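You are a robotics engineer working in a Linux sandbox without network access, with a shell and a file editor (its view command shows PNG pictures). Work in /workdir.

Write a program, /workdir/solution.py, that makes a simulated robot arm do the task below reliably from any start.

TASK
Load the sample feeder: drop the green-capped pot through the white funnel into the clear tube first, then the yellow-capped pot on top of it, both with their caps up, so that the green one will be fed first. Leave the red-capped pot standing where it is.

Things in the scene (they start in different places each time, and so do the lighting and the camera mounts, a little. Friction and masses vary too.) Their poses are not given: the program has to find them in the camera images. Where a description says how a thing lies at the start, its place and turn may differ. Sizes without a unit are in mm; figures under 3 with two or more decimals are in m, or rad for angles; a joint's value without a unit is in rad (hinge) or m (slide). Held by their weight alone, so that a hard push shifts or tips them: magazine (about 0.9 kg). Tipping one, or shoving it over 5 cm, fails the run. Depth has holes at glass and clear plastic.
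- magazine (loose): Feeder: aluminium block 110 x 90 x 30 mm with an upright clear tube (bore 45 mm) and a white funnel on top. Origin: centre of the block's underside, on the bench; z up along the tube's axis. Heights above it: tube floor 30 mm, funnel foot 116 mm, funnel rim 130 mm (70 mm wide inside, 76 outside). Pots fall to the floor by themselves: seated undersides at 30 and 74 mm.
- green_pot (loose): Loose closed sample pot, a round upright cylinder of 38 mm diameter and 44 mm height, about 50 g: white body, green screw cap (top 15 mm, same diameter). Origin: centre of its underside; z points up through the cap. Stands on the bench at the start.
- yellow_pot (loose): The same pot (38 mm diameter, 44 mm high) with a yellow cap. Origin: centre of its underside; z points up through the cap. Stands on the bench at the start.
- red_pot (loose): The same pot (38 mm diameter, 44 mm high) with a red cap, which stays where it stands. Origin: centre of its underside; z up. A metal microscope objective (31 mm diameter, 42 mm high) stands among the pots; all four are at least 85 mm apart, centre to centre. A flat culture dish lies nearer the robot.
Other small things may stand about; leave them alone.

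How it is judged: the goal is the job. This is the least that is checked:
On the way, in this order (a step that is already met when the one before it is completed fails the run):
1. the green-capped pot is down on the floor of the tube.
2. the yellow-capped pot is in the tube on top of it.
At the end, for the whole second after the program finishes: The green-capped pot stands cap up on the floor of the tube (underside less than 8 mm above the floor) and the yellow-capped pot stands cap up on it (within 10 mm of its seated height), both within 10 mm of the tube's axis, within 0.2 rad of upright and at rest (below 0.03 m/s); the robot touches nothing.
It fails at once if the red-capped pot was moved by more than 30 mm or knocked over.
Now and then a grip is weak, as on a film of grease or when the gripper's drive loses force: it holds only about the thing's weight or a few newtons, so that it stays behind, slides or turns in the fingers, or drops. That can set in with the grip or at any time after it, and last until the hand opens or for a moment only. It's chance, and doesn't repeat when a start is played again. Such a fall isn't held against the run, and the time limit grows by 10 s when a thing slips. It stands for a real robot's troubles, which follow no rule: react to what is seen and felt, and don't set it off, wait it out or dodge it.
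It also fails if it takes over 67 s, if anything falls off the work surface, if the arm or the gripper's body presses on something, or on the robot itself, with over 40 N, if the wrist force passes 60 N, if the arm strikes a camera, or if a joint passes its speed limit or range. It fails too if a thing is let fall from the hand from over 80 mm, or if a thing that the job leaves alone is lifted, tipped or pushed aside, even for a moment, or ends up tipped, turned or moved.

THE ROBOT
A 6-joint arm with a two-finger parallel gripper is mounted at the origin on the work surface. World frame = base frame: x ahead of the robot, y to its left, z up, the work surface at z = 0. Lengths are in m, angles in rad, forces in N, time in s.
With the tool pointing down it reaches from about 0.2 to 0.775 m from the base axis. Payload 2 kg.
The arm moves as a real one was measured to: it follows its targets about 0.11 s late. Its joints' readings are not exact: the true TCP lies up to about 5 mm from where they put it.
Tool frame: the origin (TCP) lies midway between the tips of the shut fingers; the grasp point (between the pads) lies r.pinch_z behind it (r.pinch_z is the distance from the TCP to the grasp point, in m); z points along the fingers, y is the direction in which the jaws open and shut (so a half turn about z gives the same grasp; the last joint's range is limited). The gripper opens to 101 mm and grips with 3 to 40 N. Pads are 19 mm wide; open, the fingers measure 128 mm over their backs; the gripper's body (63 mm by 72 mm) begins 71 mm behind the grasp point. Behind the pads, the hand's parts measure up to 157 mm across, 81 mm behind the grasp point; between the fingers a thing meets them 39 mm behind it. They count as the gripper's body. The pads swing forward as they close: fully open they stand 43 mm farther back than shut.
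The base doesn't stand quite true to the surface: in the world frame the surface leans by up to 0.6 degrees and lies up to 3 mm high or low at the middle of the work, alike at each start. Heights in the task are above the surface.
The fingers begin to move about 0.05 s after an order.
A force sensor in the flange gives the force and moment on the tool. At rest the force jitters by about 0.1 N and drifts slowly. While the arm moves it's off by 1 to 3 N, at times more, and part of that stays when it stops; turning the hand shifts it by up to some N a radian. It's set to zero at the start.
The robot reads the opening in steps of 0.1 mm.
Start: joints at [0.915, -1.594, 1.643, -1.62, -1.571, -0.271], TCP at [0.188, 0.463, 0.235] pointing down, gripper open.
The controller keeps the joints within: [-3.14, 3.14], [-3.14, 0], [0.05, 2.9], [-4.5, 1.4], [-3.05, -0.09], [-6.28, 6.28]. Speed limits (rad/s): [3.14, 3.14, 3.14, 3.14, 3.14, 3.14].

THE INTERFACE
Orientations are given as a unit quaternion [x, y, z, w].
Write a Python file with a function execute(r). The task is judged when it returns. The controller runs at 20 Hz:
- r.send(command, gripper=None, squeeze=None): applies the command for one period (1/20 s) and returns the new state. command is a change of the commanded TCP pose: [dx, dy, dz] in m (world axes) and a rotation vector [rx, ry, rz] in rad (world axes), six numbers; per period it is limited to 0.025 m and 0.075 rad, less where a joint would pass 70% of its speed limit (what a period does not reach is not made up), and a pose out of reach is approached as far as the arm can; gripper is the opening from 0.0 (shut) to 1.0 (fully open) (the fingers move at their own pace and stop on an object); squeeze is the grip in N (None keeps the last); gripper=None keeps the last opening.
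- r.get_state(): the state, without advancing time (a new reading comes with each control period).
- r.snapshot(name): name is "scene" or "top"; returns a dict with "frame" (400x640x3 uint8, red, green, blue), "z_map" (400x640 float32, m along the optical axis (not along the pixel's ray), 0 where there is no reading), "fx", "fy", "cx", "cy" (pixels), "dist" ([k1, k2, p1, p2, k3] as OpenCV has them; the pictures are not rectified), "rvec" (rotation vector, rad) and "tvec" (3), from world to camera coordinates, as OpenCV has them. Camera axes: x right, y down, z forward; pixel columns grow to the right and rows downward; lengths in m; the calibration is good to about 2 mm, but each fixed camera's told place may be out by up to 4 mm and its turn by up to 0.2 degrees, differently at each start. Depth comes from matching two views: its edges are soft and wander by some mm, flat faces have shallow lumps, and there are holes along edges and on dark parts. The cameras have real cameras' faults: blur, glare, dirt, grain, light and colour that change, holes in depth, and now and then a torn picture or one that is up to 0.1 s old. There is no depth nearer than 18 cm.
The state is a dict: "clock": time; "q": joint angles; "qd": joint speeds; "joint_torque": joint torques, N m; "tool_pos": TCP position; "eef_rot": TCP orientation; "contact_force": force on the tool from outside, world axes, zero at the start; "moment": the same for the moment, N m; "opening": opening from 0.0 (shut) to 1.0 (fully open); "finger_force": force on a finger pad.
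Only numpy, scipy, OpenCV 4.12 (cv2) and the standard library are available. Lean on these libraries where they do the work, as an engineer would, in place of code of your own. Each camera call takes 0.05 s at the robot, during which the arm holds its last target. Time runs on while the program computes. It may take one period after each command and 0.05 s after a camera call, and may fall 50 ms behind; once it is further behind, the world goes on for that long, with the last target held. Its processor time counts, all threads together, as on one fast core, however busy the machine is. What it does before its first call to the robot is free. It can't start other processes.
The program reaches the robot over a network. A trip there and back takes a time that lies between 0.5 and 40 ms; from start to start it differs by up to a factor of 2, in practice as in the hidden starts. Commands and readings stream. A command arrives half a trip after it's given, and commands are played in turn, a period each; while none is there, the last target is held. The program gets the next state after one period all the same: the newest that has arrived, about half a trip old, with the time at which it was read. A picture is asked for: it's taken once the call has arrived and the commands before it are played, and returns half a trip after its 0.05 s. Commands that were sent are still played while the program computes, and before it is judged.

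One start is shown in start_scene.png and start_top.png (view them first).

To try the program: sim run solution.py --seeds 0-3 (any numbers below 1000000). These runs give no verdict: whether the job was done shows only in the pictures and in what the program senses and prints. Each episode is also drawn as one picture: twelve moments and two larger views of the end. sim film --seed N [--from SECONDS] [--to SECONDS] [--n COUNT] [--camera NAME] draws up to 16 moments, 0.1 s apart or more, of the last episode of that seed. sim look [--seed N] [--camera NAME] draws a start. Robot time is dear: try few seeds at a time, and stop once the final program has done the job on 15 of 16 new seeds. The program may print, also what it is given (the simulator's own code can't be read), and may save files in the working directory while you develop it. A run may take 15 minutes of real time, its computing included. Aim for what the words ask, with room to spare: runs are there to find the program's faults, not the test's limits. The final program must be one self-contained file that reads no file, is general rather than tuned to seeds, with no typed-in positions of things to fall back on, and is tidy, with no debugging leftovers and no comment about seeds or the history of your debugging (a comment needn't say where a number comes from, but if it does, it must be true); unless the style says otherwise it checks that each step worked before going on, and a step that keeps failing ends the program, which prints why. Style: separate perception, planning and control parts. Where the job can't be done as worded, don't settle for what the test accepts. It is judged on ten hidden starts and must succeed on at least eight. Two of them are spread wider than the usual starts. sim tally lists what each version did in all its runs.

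View /workdir/start_scene.png

View /workdir/start_top.png

```bash
cd /workdir; ls -la; sim --help; sim run --help; sim look --help; sim film --help; nproc; python3 -V
```

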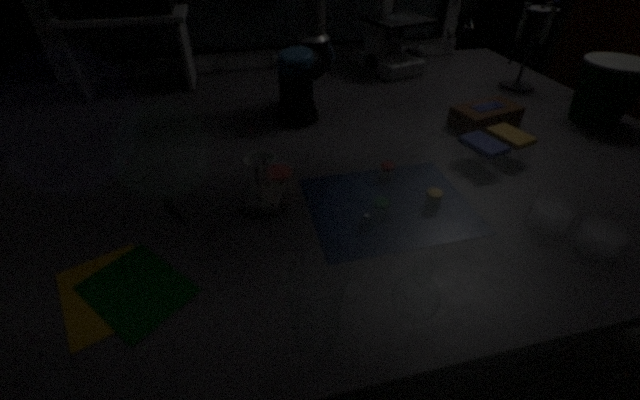

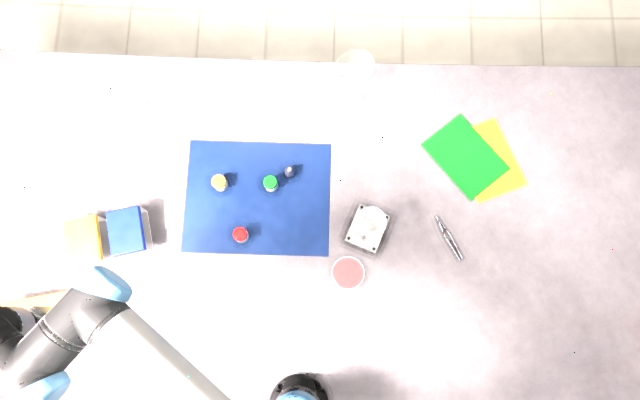

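```text
total 532
drwxr-xr-x  3 agent agent   4096 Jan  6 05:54 .
drwxr-xr-x 23 root  root    4096 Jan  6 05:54 ..
drwxr-xr-x  2 agent agent   4096 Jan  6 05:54 pics
-rw-r--r--  1 agent agent 367804 Jan  1  1970 start_scene.png
-rw-r--r--  1 agent agent 161688 Jan  1  1970 start_top.png
usage: sim [-h] {run,look,film,tally} ...

positional arguments:
  {run,look,film,tally}

options:
  -h, --help            show this help message and exit
usage: sim run [-h] [--seeds SEEDS] [--film] program

positional arguments:
  program

options:
  -h, --help     show this help message and exit
  --seeds SEEDS
  --film
usage: sim look [-h] [--seed SEED] [--camera CAMERA]

options:
  -h, --help       show this help message and exit
  --seed SEED
  --camera CAMERA
usage: sim film [-h] [--seed SEED] [--from START] [--to STOP] [--n N]
                [--camera CAMERA]

options:
  -h, --help       show this help message and exit
  --seed SEED
  --from START
  --to STOP
  --n N
  --camera CAMERA
4
Python 3.13.15
```

```bash
cd /workdir; mkdir -p data; cat > grab.py <<'E'
import numpy as np, pickle, time, os
def execute(r):
    d={'state':r.get_state(),'pinch':r.pinch_z}
    print(d, [a for a in dir(r) if not a.startswith('_')])
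    for n in ('top','scene'):
        d[n]=[r.snapshot(n) for _ in range(5)]
        print({k:v for k,v in d[n][0].items() if k not in('frame','z_map')})
    print(r.get_state()['clock'])
    k=len(os.listdir('data'))
    pickle.dump(d,open('data/g%02d.pkl'%k,'wb'))
E
sim run grab.py --seeds 0-5; ls data pics
```

```text
seed 0: ran (2.06 s)
  peaks (forces smoothed over 0.04 s; joint_speed as a share of its limit): {'wrist_N': 0.02, 'joint_speed': 0.0}
  printed:
    {'state': {'clock': 0.0, 'q': array([ 0.914688, -1.593912,  1.643424, -1.6203  , -1.5708  , -0.271332]), 'qd': array([ 0.00174953, -0.00063372, -0.00369444, -0.00144329, -0.00268005,
           -0.00042733]), 'joint_torque': array([ 1.48742674e-02, -2.14323991e+01, -2.25053723e+01, -2.45656129e+00,
           -2.03876287e-02,  2.08588035e-02]), 'tool_pos': array([0.18767437, 0.46342495, 0.23498785]), 'eef_rot': array([ 8.29262271e-01,  5.58859630e-01, -3.36918283e-06,  3.05869160e-06]), 'contact_force': array([0., 0., 0.]), 'moment': array([-5.11991559e-05, -7.20388480e-04,  4.35770483e-04]), 'finger_force': 0.0, 'opening': 1.0}, 'pinch': 0.015} ['Unreachable', 'get_state', 'pinch_z', 'send', 'snapshot']
    {'fx': 500.2, 'fy': 500.2, 'cx': 316.6, 'cy': 198.5, 'dist': array([0.069, 0.   , 0.   , 0.   , 0.   ]), 'rvec': array([ 2.08078647, -2.12671242,  0.22052242]), 'tvec': array([-0.04373787,  0.52130313,  1.27581578])}
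    {'fx': 358.1666666666667, 'fy': 358.00000000000006, 'cx': 320.3333333333333, 'cy': 199.83333333333334, 'dist': array([-0.028 ,  0.0185,  0.    ,  0.    ,  0.    ]), 'rvec': array([ 1.84233006,  1.49717166, -0.67955184]), 'tvec': array([-0.06877199, -0.31065941,  1.26407439])}
    0.75
seed 1: ran (2.13 s)
  peaks (forces smoothed over 0.04 s; joint_speed as a share of its limit): {'wrist_N': 0.02, 'joint_speed': 0.0}
  printed:
    {'state': {'clock': 0.0, 'q': array([ 0.9147  , -1.593888,  1.6434  , -1.620312, -1.5708  , -0.271296]), 'qd': array([-0.00047928,  0.00093744, -0.00321907, -0.00023603,  0.00352205,
            0.00238492]), 'joint_torque': array([  0.02615154, -21.50059266, -22.47963362,  -2.44883829,
             0.03707884,   0.04848504]), 'tool_pos': array([0.18767747, 0.46343845, 0.23498929]), 'eef_rot': array([8.29268977e-01, 5.58849679e-01, 2.32308249e-06, 1.16168224e-06]), 'contact_force': array([0., 0., 0.]), 'moment': array([0.00834971, 0.00556615, 0.00314626]), 'finger_force': 0.0, 'opening': 1.0}, 'pinch': 0.015} ['Unreachable', 'get_state', 'pinch_z', 'send', 'snapshot']
    {'fx': 500.2, 'fy': 500.2, 'cx': 316.6, 'cy': 198.5, 'dist': array([0.069, 0.   , 0.   , 0.   , 0.   ]), 'rvec': array([ 2.0578382 , -2.13834116,  0.22187644]), 'tvec': array([-0.02202632,  0.51989752,  1.29804909])}
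    {'fx': 358.1666666666667, 'fy': 358.00000000000006, 'cx': 320.3333333333333, 'cy': 199.83333333333334, 'dist': array([-0.028 ,  0.0185,  0.    ,  0.    ,  0.    ]), 'rvec': array([ 1.83882701,  1.43139861, -0.67864675]), 'tvec': array([-0.10011797, -0.29419479,  1.25460803])}
    0.8083
seed 2: ran (2.07 s)
  peaks (forces smoothed over 0.04 s; joint_speed as a share of its limit): {'wrist_N': 0.02, 'joint_speed': 0.0}
  printed:
    {'state': {'clock': 0.0, 'q': array([ 0.914724, -1.593888,  1.643412, -1.6203  , -1.570812, -0.271284]), 'qd': array([-0.00088121, -0.00107487,  0.00158279,  0.001061  ,  0.00196034,
           -0.00279726]), 'joint_torque': array([ 1.50610872e-02, -2.15464332e+01, -2.25074046e+01, -2.45759801e+00,
           -1.56688604e-02, -3.74031673e-02]), 'tool_pos': array([0.1876645 , 0.46343399, 0.23498219]), 'eef_rot': array([ 8.29265624e-01,  5.58854655e-01, -7.16401944e-06,  1.06481835e-05]), 'contact_force': array([0., 0., 0.]), 'moment': array([-0.00012818,  0.00121303,  0.00091474]), 'finger_force': 0.0, 'opening': 1.0}, 'pinch': 0.015} ['Unreachable', 'get_state', 'pinch_z', 'send', 'snapshot']
    {'fx': 500.2, 'fy': 500.2, 'cx': 316.6, 'cy': 198.5, 'dist': array([0.069, 0.   , 0.   , 0.   , 0.   ]), 'rvec': array([ 2.01768598, -2.1940151 ,  0.23672464]), 'tvec': array([-0.00900544,  0.52611094,  1.30018355])}
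    {'fx': 358.1666666666667, 'fy': 358.00000000000006, 'cx': 320.3333333333333, 'cy': 199.83333333333334, 'dist': array([-0.028 ,  0.0185,  0.    ,  0.    ,  0.    ]), 'rvec': array([ 1.84173341,  1.49937639, -0.71444805]), 'tvec': array([-0.04955705, -0.32003813,  1.27466905])}
    0.7667
seed 3: ran (2.07 s)
  peaks (forces smoothed over 0.04 s; joint_speed as a share of its limit): {'wrist_N': 0.02, 'joint_speed': 0.0}
  printed:
    {'state': {'clock': 0.0, 'q': array([ 0.914712, -1.5939  ,  1.6434  , -1.6203  , -1.570776, -0.271296]), 'qd': array([-0.001412  ,  0.00197965, -0.00011407,  0.00170258, -0.00062932,
           -0.00204037]), 'joint_torque': array([-2.84645968e-02, -2.16234497e+01, -2.25191204e+01, -2.39925455e+00,
            8.87130757e-03, -7.40054894e-03]), 'tool_pos': array([0.1876626 , 0.46344173, 0.23499387]), 'eef_rot': array([ 8.29265624e-01,  5.58854655e-01, -1.47115928e-06, -1.02226927e-05]), 'contact_force': array([0., 0., 0.]), 'moment': array([-0.00657326,  0.00102955,  0.00501097]), 'finger_force': 0.0, 'opening': 1.0}, 'pinch': 0.015} ['Unreachable', 'get_state', 'pinch_z', 'send', 'snapshot']
    {'fx': 500.2, 'fy': 500.2, 'cx': 316.6, 'cy': 198.5, 'dist': array([0.069, 0.   , 0.   , 0.   , 0.   ]), 'rvec': array([ 2.13593894, -2.0900826 ,  0.18954695]), 'tvec': array([-0.03946643,  0.50305024,  1.31290792])}
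    {'fx': 358.1666666666667, 'fy': 358.00000000000006, 'cx': 320.3333333333333, 'cy': 199.83333333333334, 'dist': array([-0.028 ,  0.0185,  0.    ,  0.    ,  0.    ]), 'rvec': array([ 1.84356307,  1.48576459, -0.69356248]), 'tvec': array([-0.06026983, -0.32001652,  1.27568725])}
    0.7667
seed 4: ran (1.99 s)
  peaks (forces smoothed over 0.04 s; joint_speed as a share of its limit): {'wrist_N': 0.02, 'joint_speed': 0.0}
  printed:
    {'state': {'clock': 0.0, 'q': array([ 0.9147  , -1.593888,  1.643412, -1.620288, -1.570788, -0.271296]), 'qd': array([-0.00021444,  0.00113249, -0.00138355, -0.00154055, -0.00148021,
            0.00033934]), 'joint_torque': array([ 5.99176506e-03, -2.15867827e+01, -2.25193533e+01, -2.43697516e+00,
           -6.21767619e-02, -2.84006672e-02]), 'tool_pos': array([0.18766683, 0.46343119, 0.23498099]), 'eef_rot': array([ 8.29268977e-01,  5.58849679e-01, -1.66505835e-05,  1.16076099e-06]), 'contact_force': array([0., 0., 0.]), 'moment': array([ 0.00116605, -0.00218089,  0.01020551]), 'finger_force': 0.0, 'opening': 1.0}, 'pinch': 0.015} ['Unreachable', 'get_state', 'pinch_z', 'send', 'snapshot']
    {'fx': 500.2, 'fy': 500.2, 'cx': 316.6, 'cy': 198.5, 'dist': array([0.069, 0.   , 0.   , 0.   , 0.   ]), 'rvec': array([ 2.17526306, -2.0171469 ,  0.22324292]), 'tvec': array([-0.07673792,  0.51676856,  1.30233469])}
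    {'fx': 358.1666666666667, 'fy': 358.00000000000006, 'cx': 320.3333333333333, 'cy': 199.83333333333334, 'dist': array([-0.028 ,  0.0185,  0.    ,  0.    ,  0.    ]), 'rvec': array([ 1.8227812 ,  1.46706459, -0.714179  ]), 'tvec': array([-0.08382666, -0.27859773,  1.27753594])}
    0.6833
seed 5: ran (2.14 s)
  peaks (forces smoothed over 0.04 s; joint_speed as a share of its limit): {'wrist_N': 0.02, 'joint_speed': 0.0}
  printed:
    {'state': {'clock': 0.0, 'q': array([ 0.914712, -1.593912,  1.6434  , -1.620324, -1.570788, -0.27132 ]), 'qd': array([ 0.00101362,  0.00377081, -0.00203812, -0.00297857,  0.00100074,
           -0.00047801]), 'joint_torque': array([ 1.11357179e-02, -2.16820953e+01, -2.25714414e+01, -2.41300604e+00,
           -7.61343901e-02,  2.42682760e-02]), 'tool_pos': array([0.18767013, 0.46344495, 0.23500205]), 'eef_rot': array([ 8.29258917e-01,  5.58864606e-01,  1.75026293e-05, -1.02216753e-05]), 'contact_force': array([0., 0., 0.]), 'moment': array([-0.00982169, -0.0034544 , -0.00083793]), 'finger_force': 0.0, 'opening': 1.0}, 'pinch': 0.015} ['Unreachable', 'get_state', 'pinch_z', 'send', 'snapshot']
    {'fx': 500.2, 'fy': 500.2, 'cx': 316.6, 'cy': 198.5, 'dist': array([0.069, 0.   , 0.   , 0.   , 0.   ]), 'rvec': array([ 2.01121698, -2.20173315,  0.22417379]), 'tvec': array([-0.00466501,  0.51501547,  1.29217303])}
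    {'fx': 358.1666666666667, 'fy': 358.00000000000006, 'cx': 320.3333333333333, 'cy': 199.83333333333334, 'dist': array([-0.028 ,  0.0185,  0.    ,  0.    ,  0.    ]), 'rvec': array([ 1.82701132,  1.48594918, -0.67367385]), 'tvec': array([-0.06980174, -0.30793106,  1.26549277])}
    0.825
6 run
data:
g00.pkl
g01.pkl
g02.pkl
g03.pkl
g04.pkl
g05.pkl

pics:
```

```bash
cd /workdir; cat > v.py <<'E'
import numpy as np, pickle, cv2
D=[pickle.load(open('data/g%02d.pkl'%k,'rb')) for k in range(6)]
for n in ('top','scene'):
    ims=[d[n][0]['frame'][...,::-1] for d in D]
    cv2.imwrite(n+'.png',np.vstack([np.hstack(ims[i:i+2]) for i in (0,2,4)]))
    s=D[0][n][0]; R=cv2.Rodrigues(s['rvec'])[0]; print(-R.T@s['tvec'],R[2])
E
python3 v.py; ls pics; sim tally
```

View /workdir/top.png

View /workdir/scene.png

```text
[ 0.24215083 -0.05128668  1.3845855 ] [ 0.19216407  0.01670576 -0.98122061]
[ 1.17009879 -0.19493393  0.57121849] [-0.75013141  0.16504749 -0.64036099]
version 1, grab.py: 6 runs, on seeds 0-5; peak wrist force 0 N, highest fall 0 mm, largest shift of a thing to be left alone 0 mm
The program as it stands hasn't run.
```

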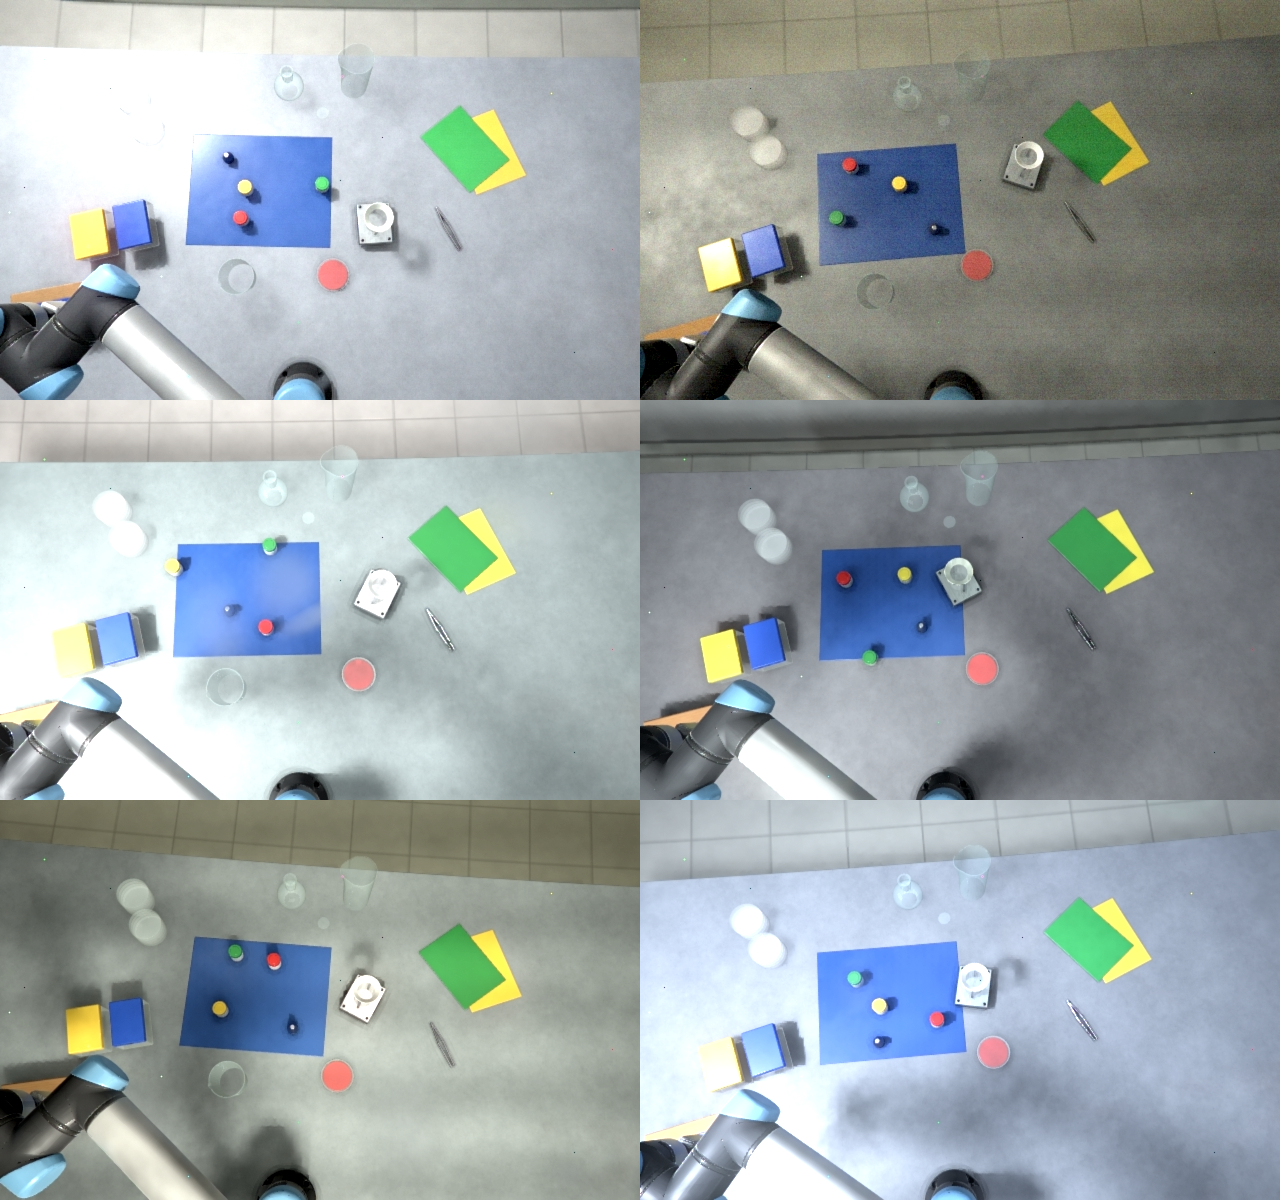

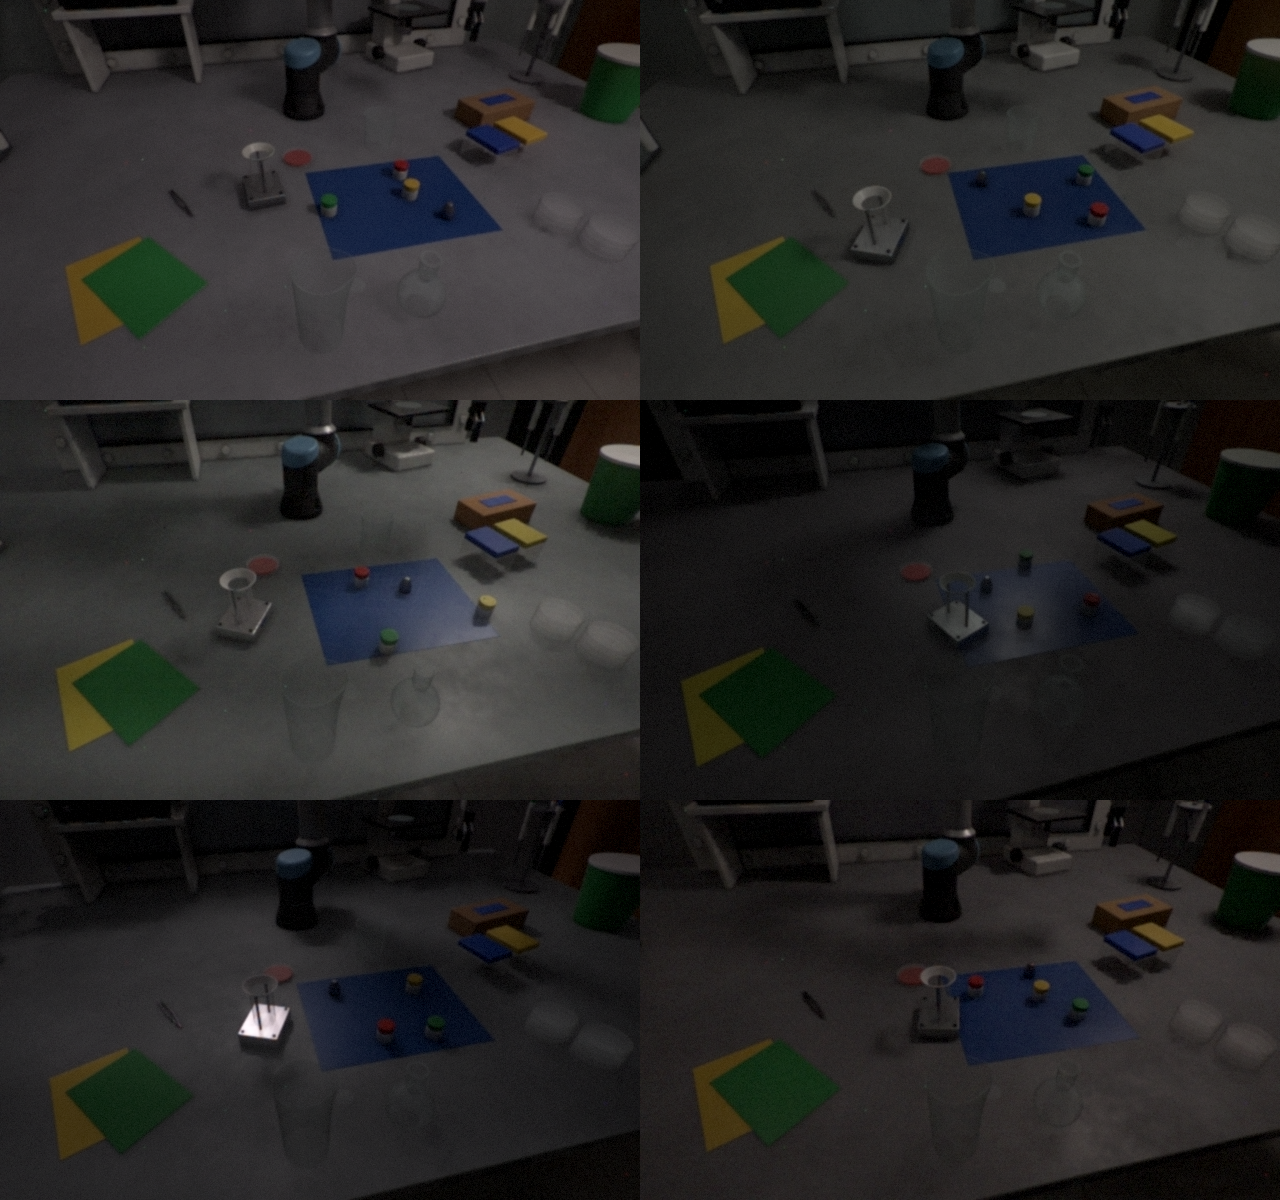

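```bash
cd /workdir; cat > v2.py <<'E'
import numpy as np, pickle, cv2
D=[pickle.load(open('data/g%02d.pkl'%k,'rb')) for k in range(6)]
def cloud(s):
    K=np.array([[s['fx'],0,s['cx']],[0,s['fy'],s['cy']],[0,0,1]])
    u,v=np.meshgrid(np.arange(640.),np.arange(400.))
    n=cv2.undistortPoints(np.stack([u,v],-1).reshape(-1,1,2),K,s['dist']).reshape(400,640,2)
    z=s['z_map']; P=np.dstack([n*z[...,None],z]); R=cv2.Rodrigues(s['rvec'])[0]
    return (P-s['tvec'])@R, z>0
def hm(s):
    P,ok=cloud(s); h=cv2.applyColorMap(np.clip((P[...,2]+.015)/.16*255,0,255).astype('u1'),cv2.COLORMAP_TURBO); h[~ok]=0; return h
if __name__=='__main__':
  for n,(a,b,c,d) in (('top',(120,300,150,430)),('scene',(120,300,190,510))):
    rows=[]
    for k in (0,1,2,3,5):
        e=D[k]
        f=np.mean([s['frame'] for s in e[n]],0)[a:b,c:d,::-1]; f=np.clip(f*255/np.percentile(f,99.8),0,255).astype('u1')
        rows.append(np.hstack([f,hm(e[n][0])[a:b,c:d],hm(e[n][3])[a:b,c:d]]))
    cv2.imwrite(n+'.png',cv2.resize(np.vstack(rows),None,fx=2,fy=2,interpolation=cv2.INTER_NEAREST))
E
python3 v2.py
```

View /workdir/top.png

View /workdir/scene.png

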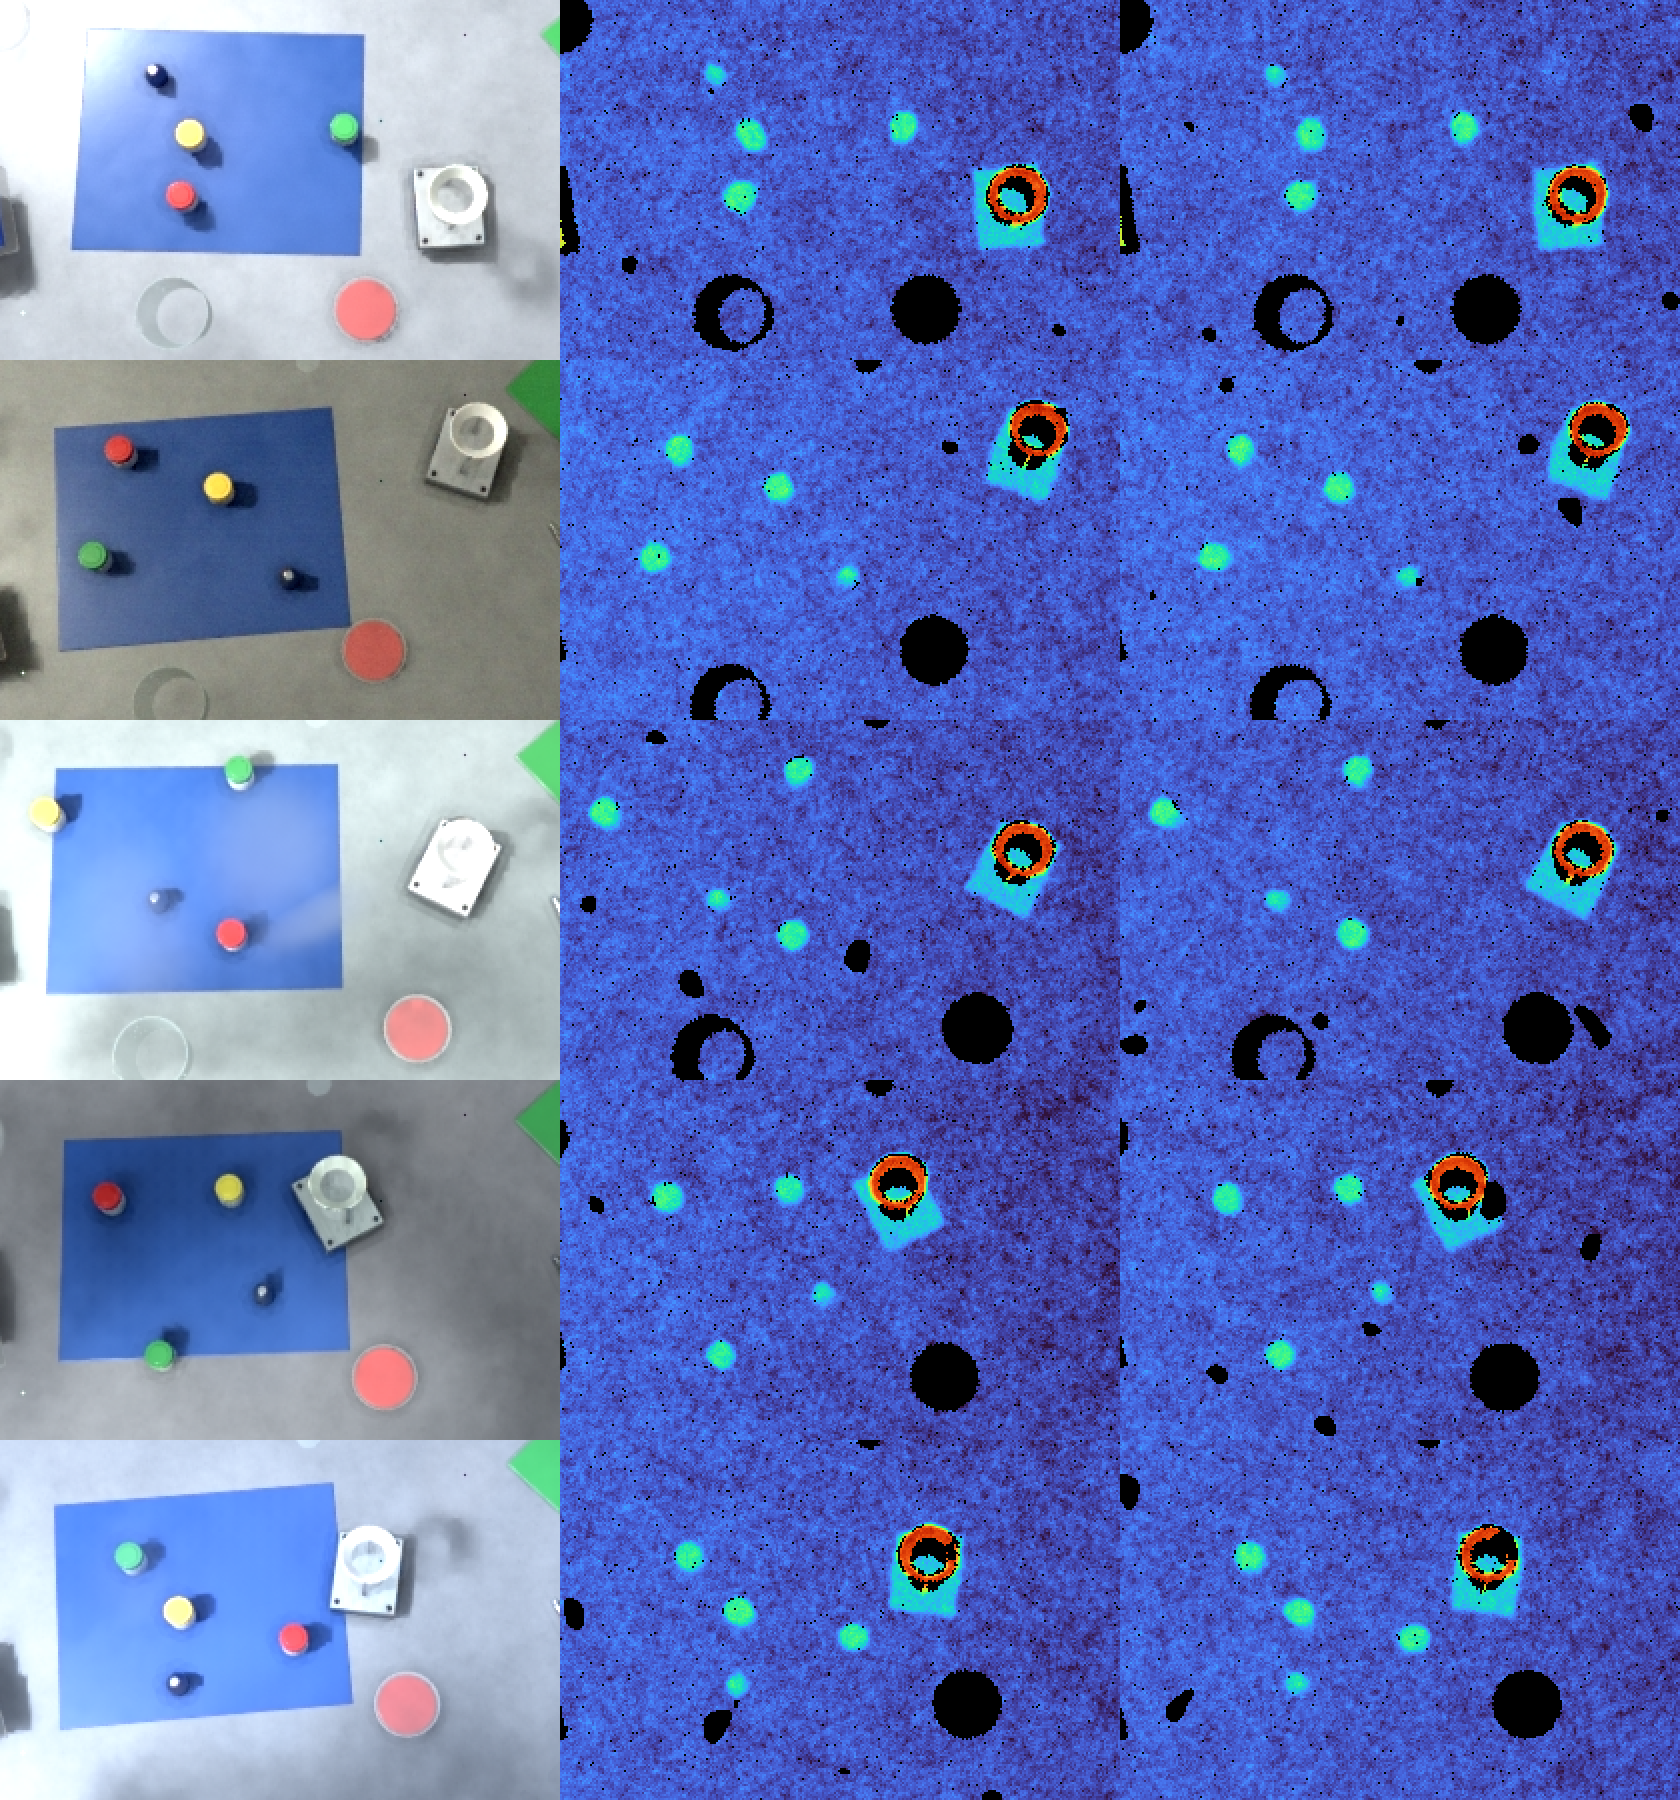

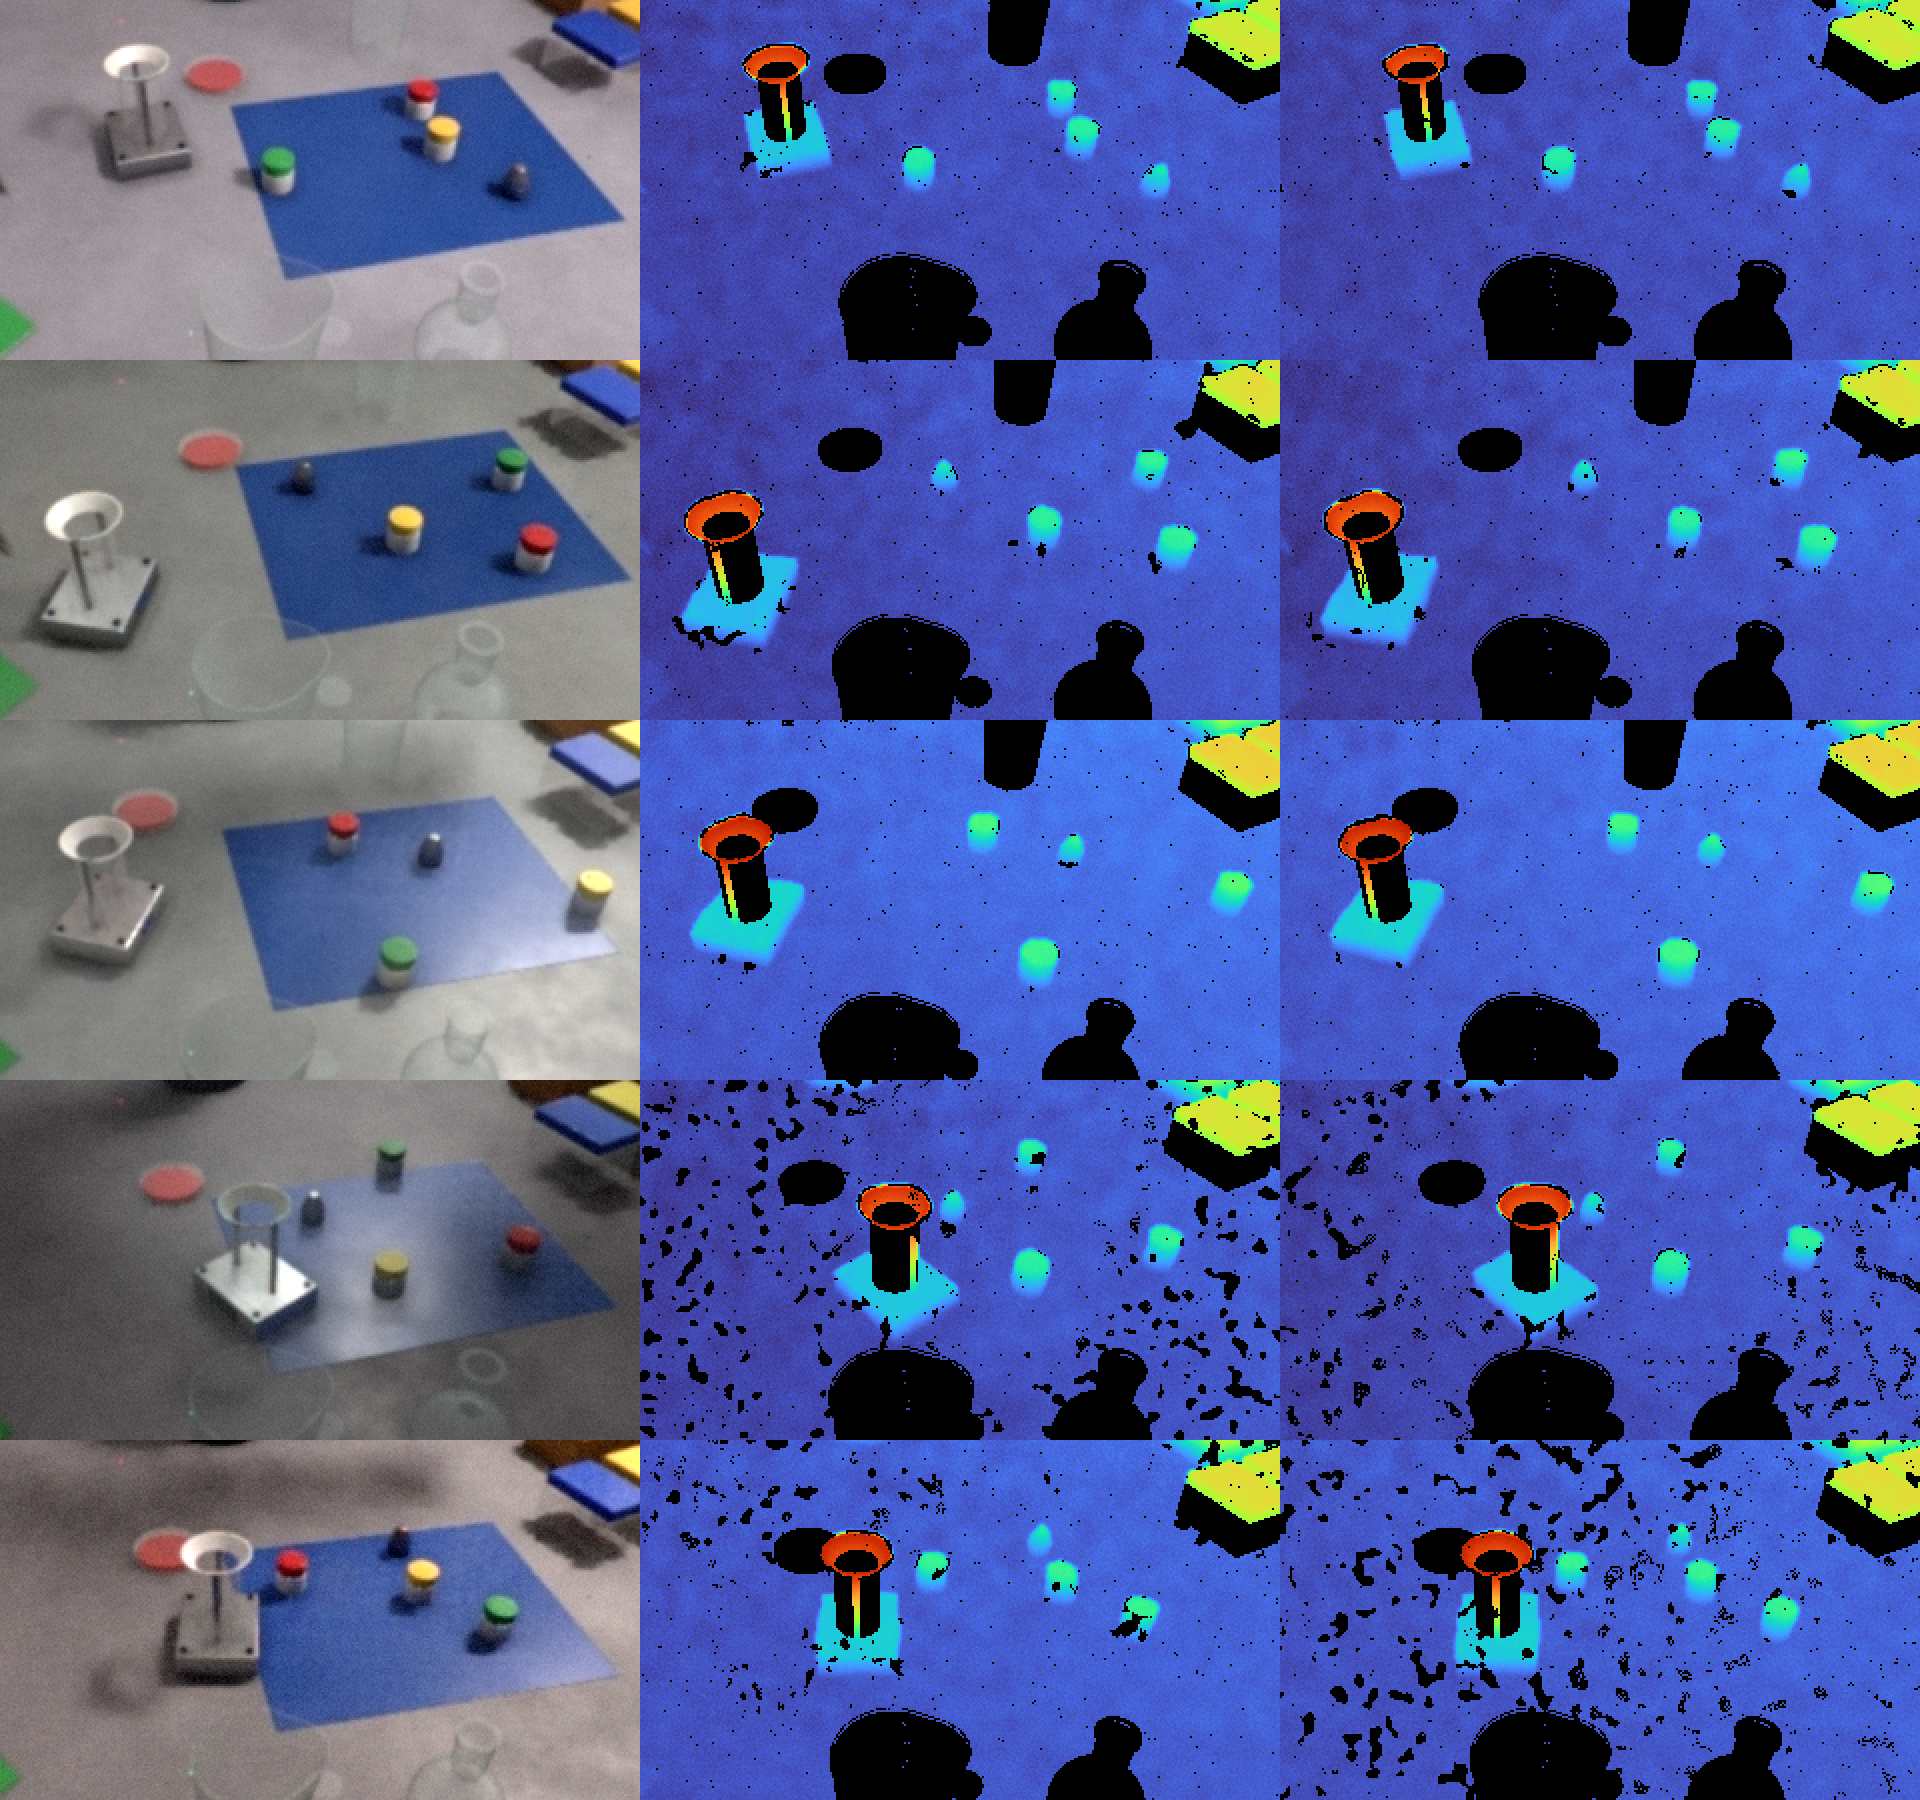

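```bash
cd /workdir; cat > p0.py <<'E'
import numpy as np, cv2
from scipy import ndimage, optimize
class View:
    def __init__(s,shots):
        a=shots[0]; s.K=np.array([[a['fx'],0,a['cx']],[0,a['fy'],a['cy']],[0,0,1]]); s.a=a
        u,v=np.meshgrid(np.arange(640.),np.arange(400.))
        n=cv2.undistortPoints(np.stack([u,v],-1).reshape(-1,1,2),s.K,a['dist']).reshape(400,640,2)
        R=cv2.Rodrigues(a['rvec'])[0]; s.c=-R.T@a['tvec']; s.rays=np.dstack([n,np.ones((400,640))])@R
        Z=np.sort(np.array([x['z_map'] for x in shots]),0); k=(Z>0).sum(0); N=len(shots)
        lo=np.clip(N-k+(k-1)//2,0,N-1); hi=np.clip(N-k+k//2,0,N-1)
        z=(np.take_along_axis(Z,lo[None],0)[0]+np.take_along_axis(Z,hi[None],0)[0])/2
        s.ok=k*2>=N; s.P=s.c+s.rays*z[...,None]; s.rgb=np.mean([x['frame'] for x in shots],0).astype('f4')
        P=s.P[s.ok]; P=P[(P[:,0]>.2)&(P[:,0]<.8)&(abs(P[:,1])<.45)&(abs(P[:,2])<.02)]
        A=np.c_[P[:,:2],np.ones(len(P))]; m=np.ones(len(P),bool)
        for i in range(3):
            s.pl=np.linalg.lstsq(A[m],P[m,2],rcond=None)[0]; e=P[:,2]-A@s.pl; m=abs(e)<2.5*e[m].std()
        s.sd=e[m].std(); s.h=s.P[...,2]-s.P[...,:2]@s.pl[:2]-s.pl[2]
    def at(s,h):
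        n=np.r_[-s.pl[:2],1]; t=(h+s.pl[2]-s.c@n)/(s.rays@n); return s.c+s.rays*t[...,None]
def blobs(v,lo,hi,mn):
    m=v.ok&(v.h>lo)&(v.h<hi)&(v.P[...,0]>.2)&(v.P[...,0]<.8)&(abs(v.P[...,1])<.4)
    L,n=ndimage.label(m,np.ones((3,3))); return [L==i for i in range(1,n+1) if (L==i).sum()>mn]
def funnel(v,c):
    d=np.linalg.norm(v.P[...,:2]-c,axis=-1); m=v.ok&(d<.05)&(v.h>.11)&(v.h<.14)
    xy=v.P[m][:,:2]; h=v.h[m]
    def f(p):
        r=np.linalg.norm(xy-p[:2],axis=1); q=np.c_[r,h-p[2]]; a=np.array([.024,.116]); b=np.array([.0365,.13])
        t=np.clip((q-a)@(b-a)/((b-a)@(b-a)),0,1); return np.linalg.norm(q-a-t[:,None]*(b-a),axis=1)
    return optimize.least_squares(f,np.r_[c,0],loss='soft_l1',f_scale=.002,x_scale=.001).x
def pot(v,c):
    d=np.linalg.norm(v.P[...,:2]-c,axis=-1); m=v.ok&(d<.032)&(v.h>.01)&(v.h<.06)
    xy=v.P[m][:,:2]; h=v.h[m]
    def f(p):
        a=np.linalg.norm(xy-p[:2],axis=1)-.019; b=h-p[2]-.044
        return np.hypot(np.maximum(a,0),np.maximum(b,0))+np.minimum(np.maximum(a,b),0)
    return optimize.least_squares(f,np.r_[c,0],loss='soft_l1',f_scale=.002,x_scale=.001).x
def find(t):
    pots=[];F=None
    for b in blobs(t,.105,.14,150):
        if np.ptp(t.P[b][:,:2],axis=0).max()<.1: F=t.P[b][:,:2].mean(0)
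    for b in blobs(t,.028,.06,100):
        c=t.at(.044)[b][:,:2].mean(0)
        if b.sum()<250 and np.linalg.norm(c-F)>.08: pots.append((c,np.median(t.rgb[b],0),b.sum(),np.median(t.h[b])))
    return F,pots
if __name__=='__main__':
    import pickle; np.set_printoptions(precision=1,suppress=True)
    for k in range(6):
        d=pickle.load(open('data/g%02d.pkl'%k,'rb')); t=View(d['top']); s=View(d['scene'])
        print(k,[(v.pl[:2]*1e3,round(1e3*(v.pl@[.5,0,1]),1),round(v.sd*1e3,2)) for v in (t,s)])
        F,pots=find(t); a=funnel(t,F); b=funnel(s,F); print(' F',a*1e3,(b[:2]-a[:2])*1e3,round(b[2]*1e3,1))
        for c,col,n,h in pots:
            b=pot(s,c); print('  ',c*1e3,col,n,round(h*1e3,1),(b[:2]-c)*1e3,round(b[2]*1e3,1))
E
python3 p0.py
```

```text
0 [(array([-0.6,  5.5]), np.float64(0.7), np.float64(2.32)), (array([0.6, 5.9]), np.float64(-1.8), np.float64(0.94))]
 F [ 444.4 -187.8   -1.2] [0.1 2.6] -0.4
   [548.2 -40.5] [114.  235.6 144. ] 153 44.0 [-2.3  3.3] 0.2
   [532.8 168.6] [255.  255.  161.4] 161 41.1 [-0.2  5.3] -0.7
   [447.5 178.2] [255.  113.4 117. ] 173 43.5 [-0.9  4.4] -1.0
1 [(array([2.2, 7.4]), np.float64(2.4), np.float64(2.33)), (array([ 0.3, 10.9]), np.float64(-1.5), np.float64(0.99))]
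 F [ 608.4 -249.7   -0.4] [-4.5  2. ] -1.0
   [647.5 235.2] [202.   71.4  65.4] 137 41.7 [-5.3  2.1] -0.7
   [582.5 101.5] [254.2 224.   87. ] 146 42.3 [-5.5  2.9] 0.1
   [499.  274.7] [ 94.8 168.4 100.6] 151 40.8 [-3.2  3.6] 0.1
2 [(array([-0.2,  8.8]), np.float64(-0.4), np.float64(2.2)), (array([-3.9,  9.5]), np.float64(4.3), np.float64(0.94))]
 F [ 539.2 -220.    -0.3] [-5.7 -2.9] -0.8
   [678.5  73.7] [121.8 236.  153.8] 147 41.0 [-5.6 -1.2] -0.4
   [622.3 335.2] [255.  255.  170.8] 151 42.2 [-5.  -0.6] -0.4
   [450.  82.] [255.  106.9 118.7] 162 42.8 [-6.1 -0.3] -0.5
3 [(array([-1.2, 11. ]), np.float64(-1.1), np.float64(2.29)), (array([0.4, 9.3]), np.float64(-1.4), np.float64(0.97))]
 F [576.5 -50.2  -1.4] [ 5.1 -6.7] -0.5
   [596.9 101.7] [194.1 194.7  86.8] 140 41.9 [ 6.8 -7.3] 0.0
   [591.5 270. ] [151.8  39.4  46.6] 147 41.1 [ 7.5 -6.5] -0.5
   [371.4 195.5] [ 85.6 190.6 113.6] 138 41.7 [ 4.9 -5. ] -1.0
4 [(array([-1.3,  6.7]), np.float64(-1.5), np.float64(2.3)), (array([-1.9,  8.6]), np.float64(2.5), np.float64(0.91))]
 F [ 541.3 -164.9   -1.4] [2.5 1.1] -0.3
   [642.4 201.1] [ 68.8 153.8  81.6] 149 41.8 [2.  5.2] 0.4
   [627.9  90.9] [220.3  65.1  64.6] 146 42.8 [0.7 4.6] 0.3
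   [479.2 226.7] [208.8 179.9  69.8] 152 40.6 [-1.   2.8] -0.3
5 [(array([-0.8,  7.6]), np.float64(0.3), np.float64(2.27)), (array([-1.8,  6.2]), np.float64(1.5), np.float64(0.96))]
 F [ 549.  -100.7   -1.9] [ 4.9 -1.2] -0.6
   [598.6 222.1] [125.2 238.2 199.8] 156 40.9 [1.7 1.5] -0.9
   [514.5 159.4] [255.  255.  180.1] 146 43.8 [4.1 1.1] -0.5
   [465.7   7.2] [255.  105.2 124.2] 141 42.3 [ 1.3 -1. ] 0.4
```

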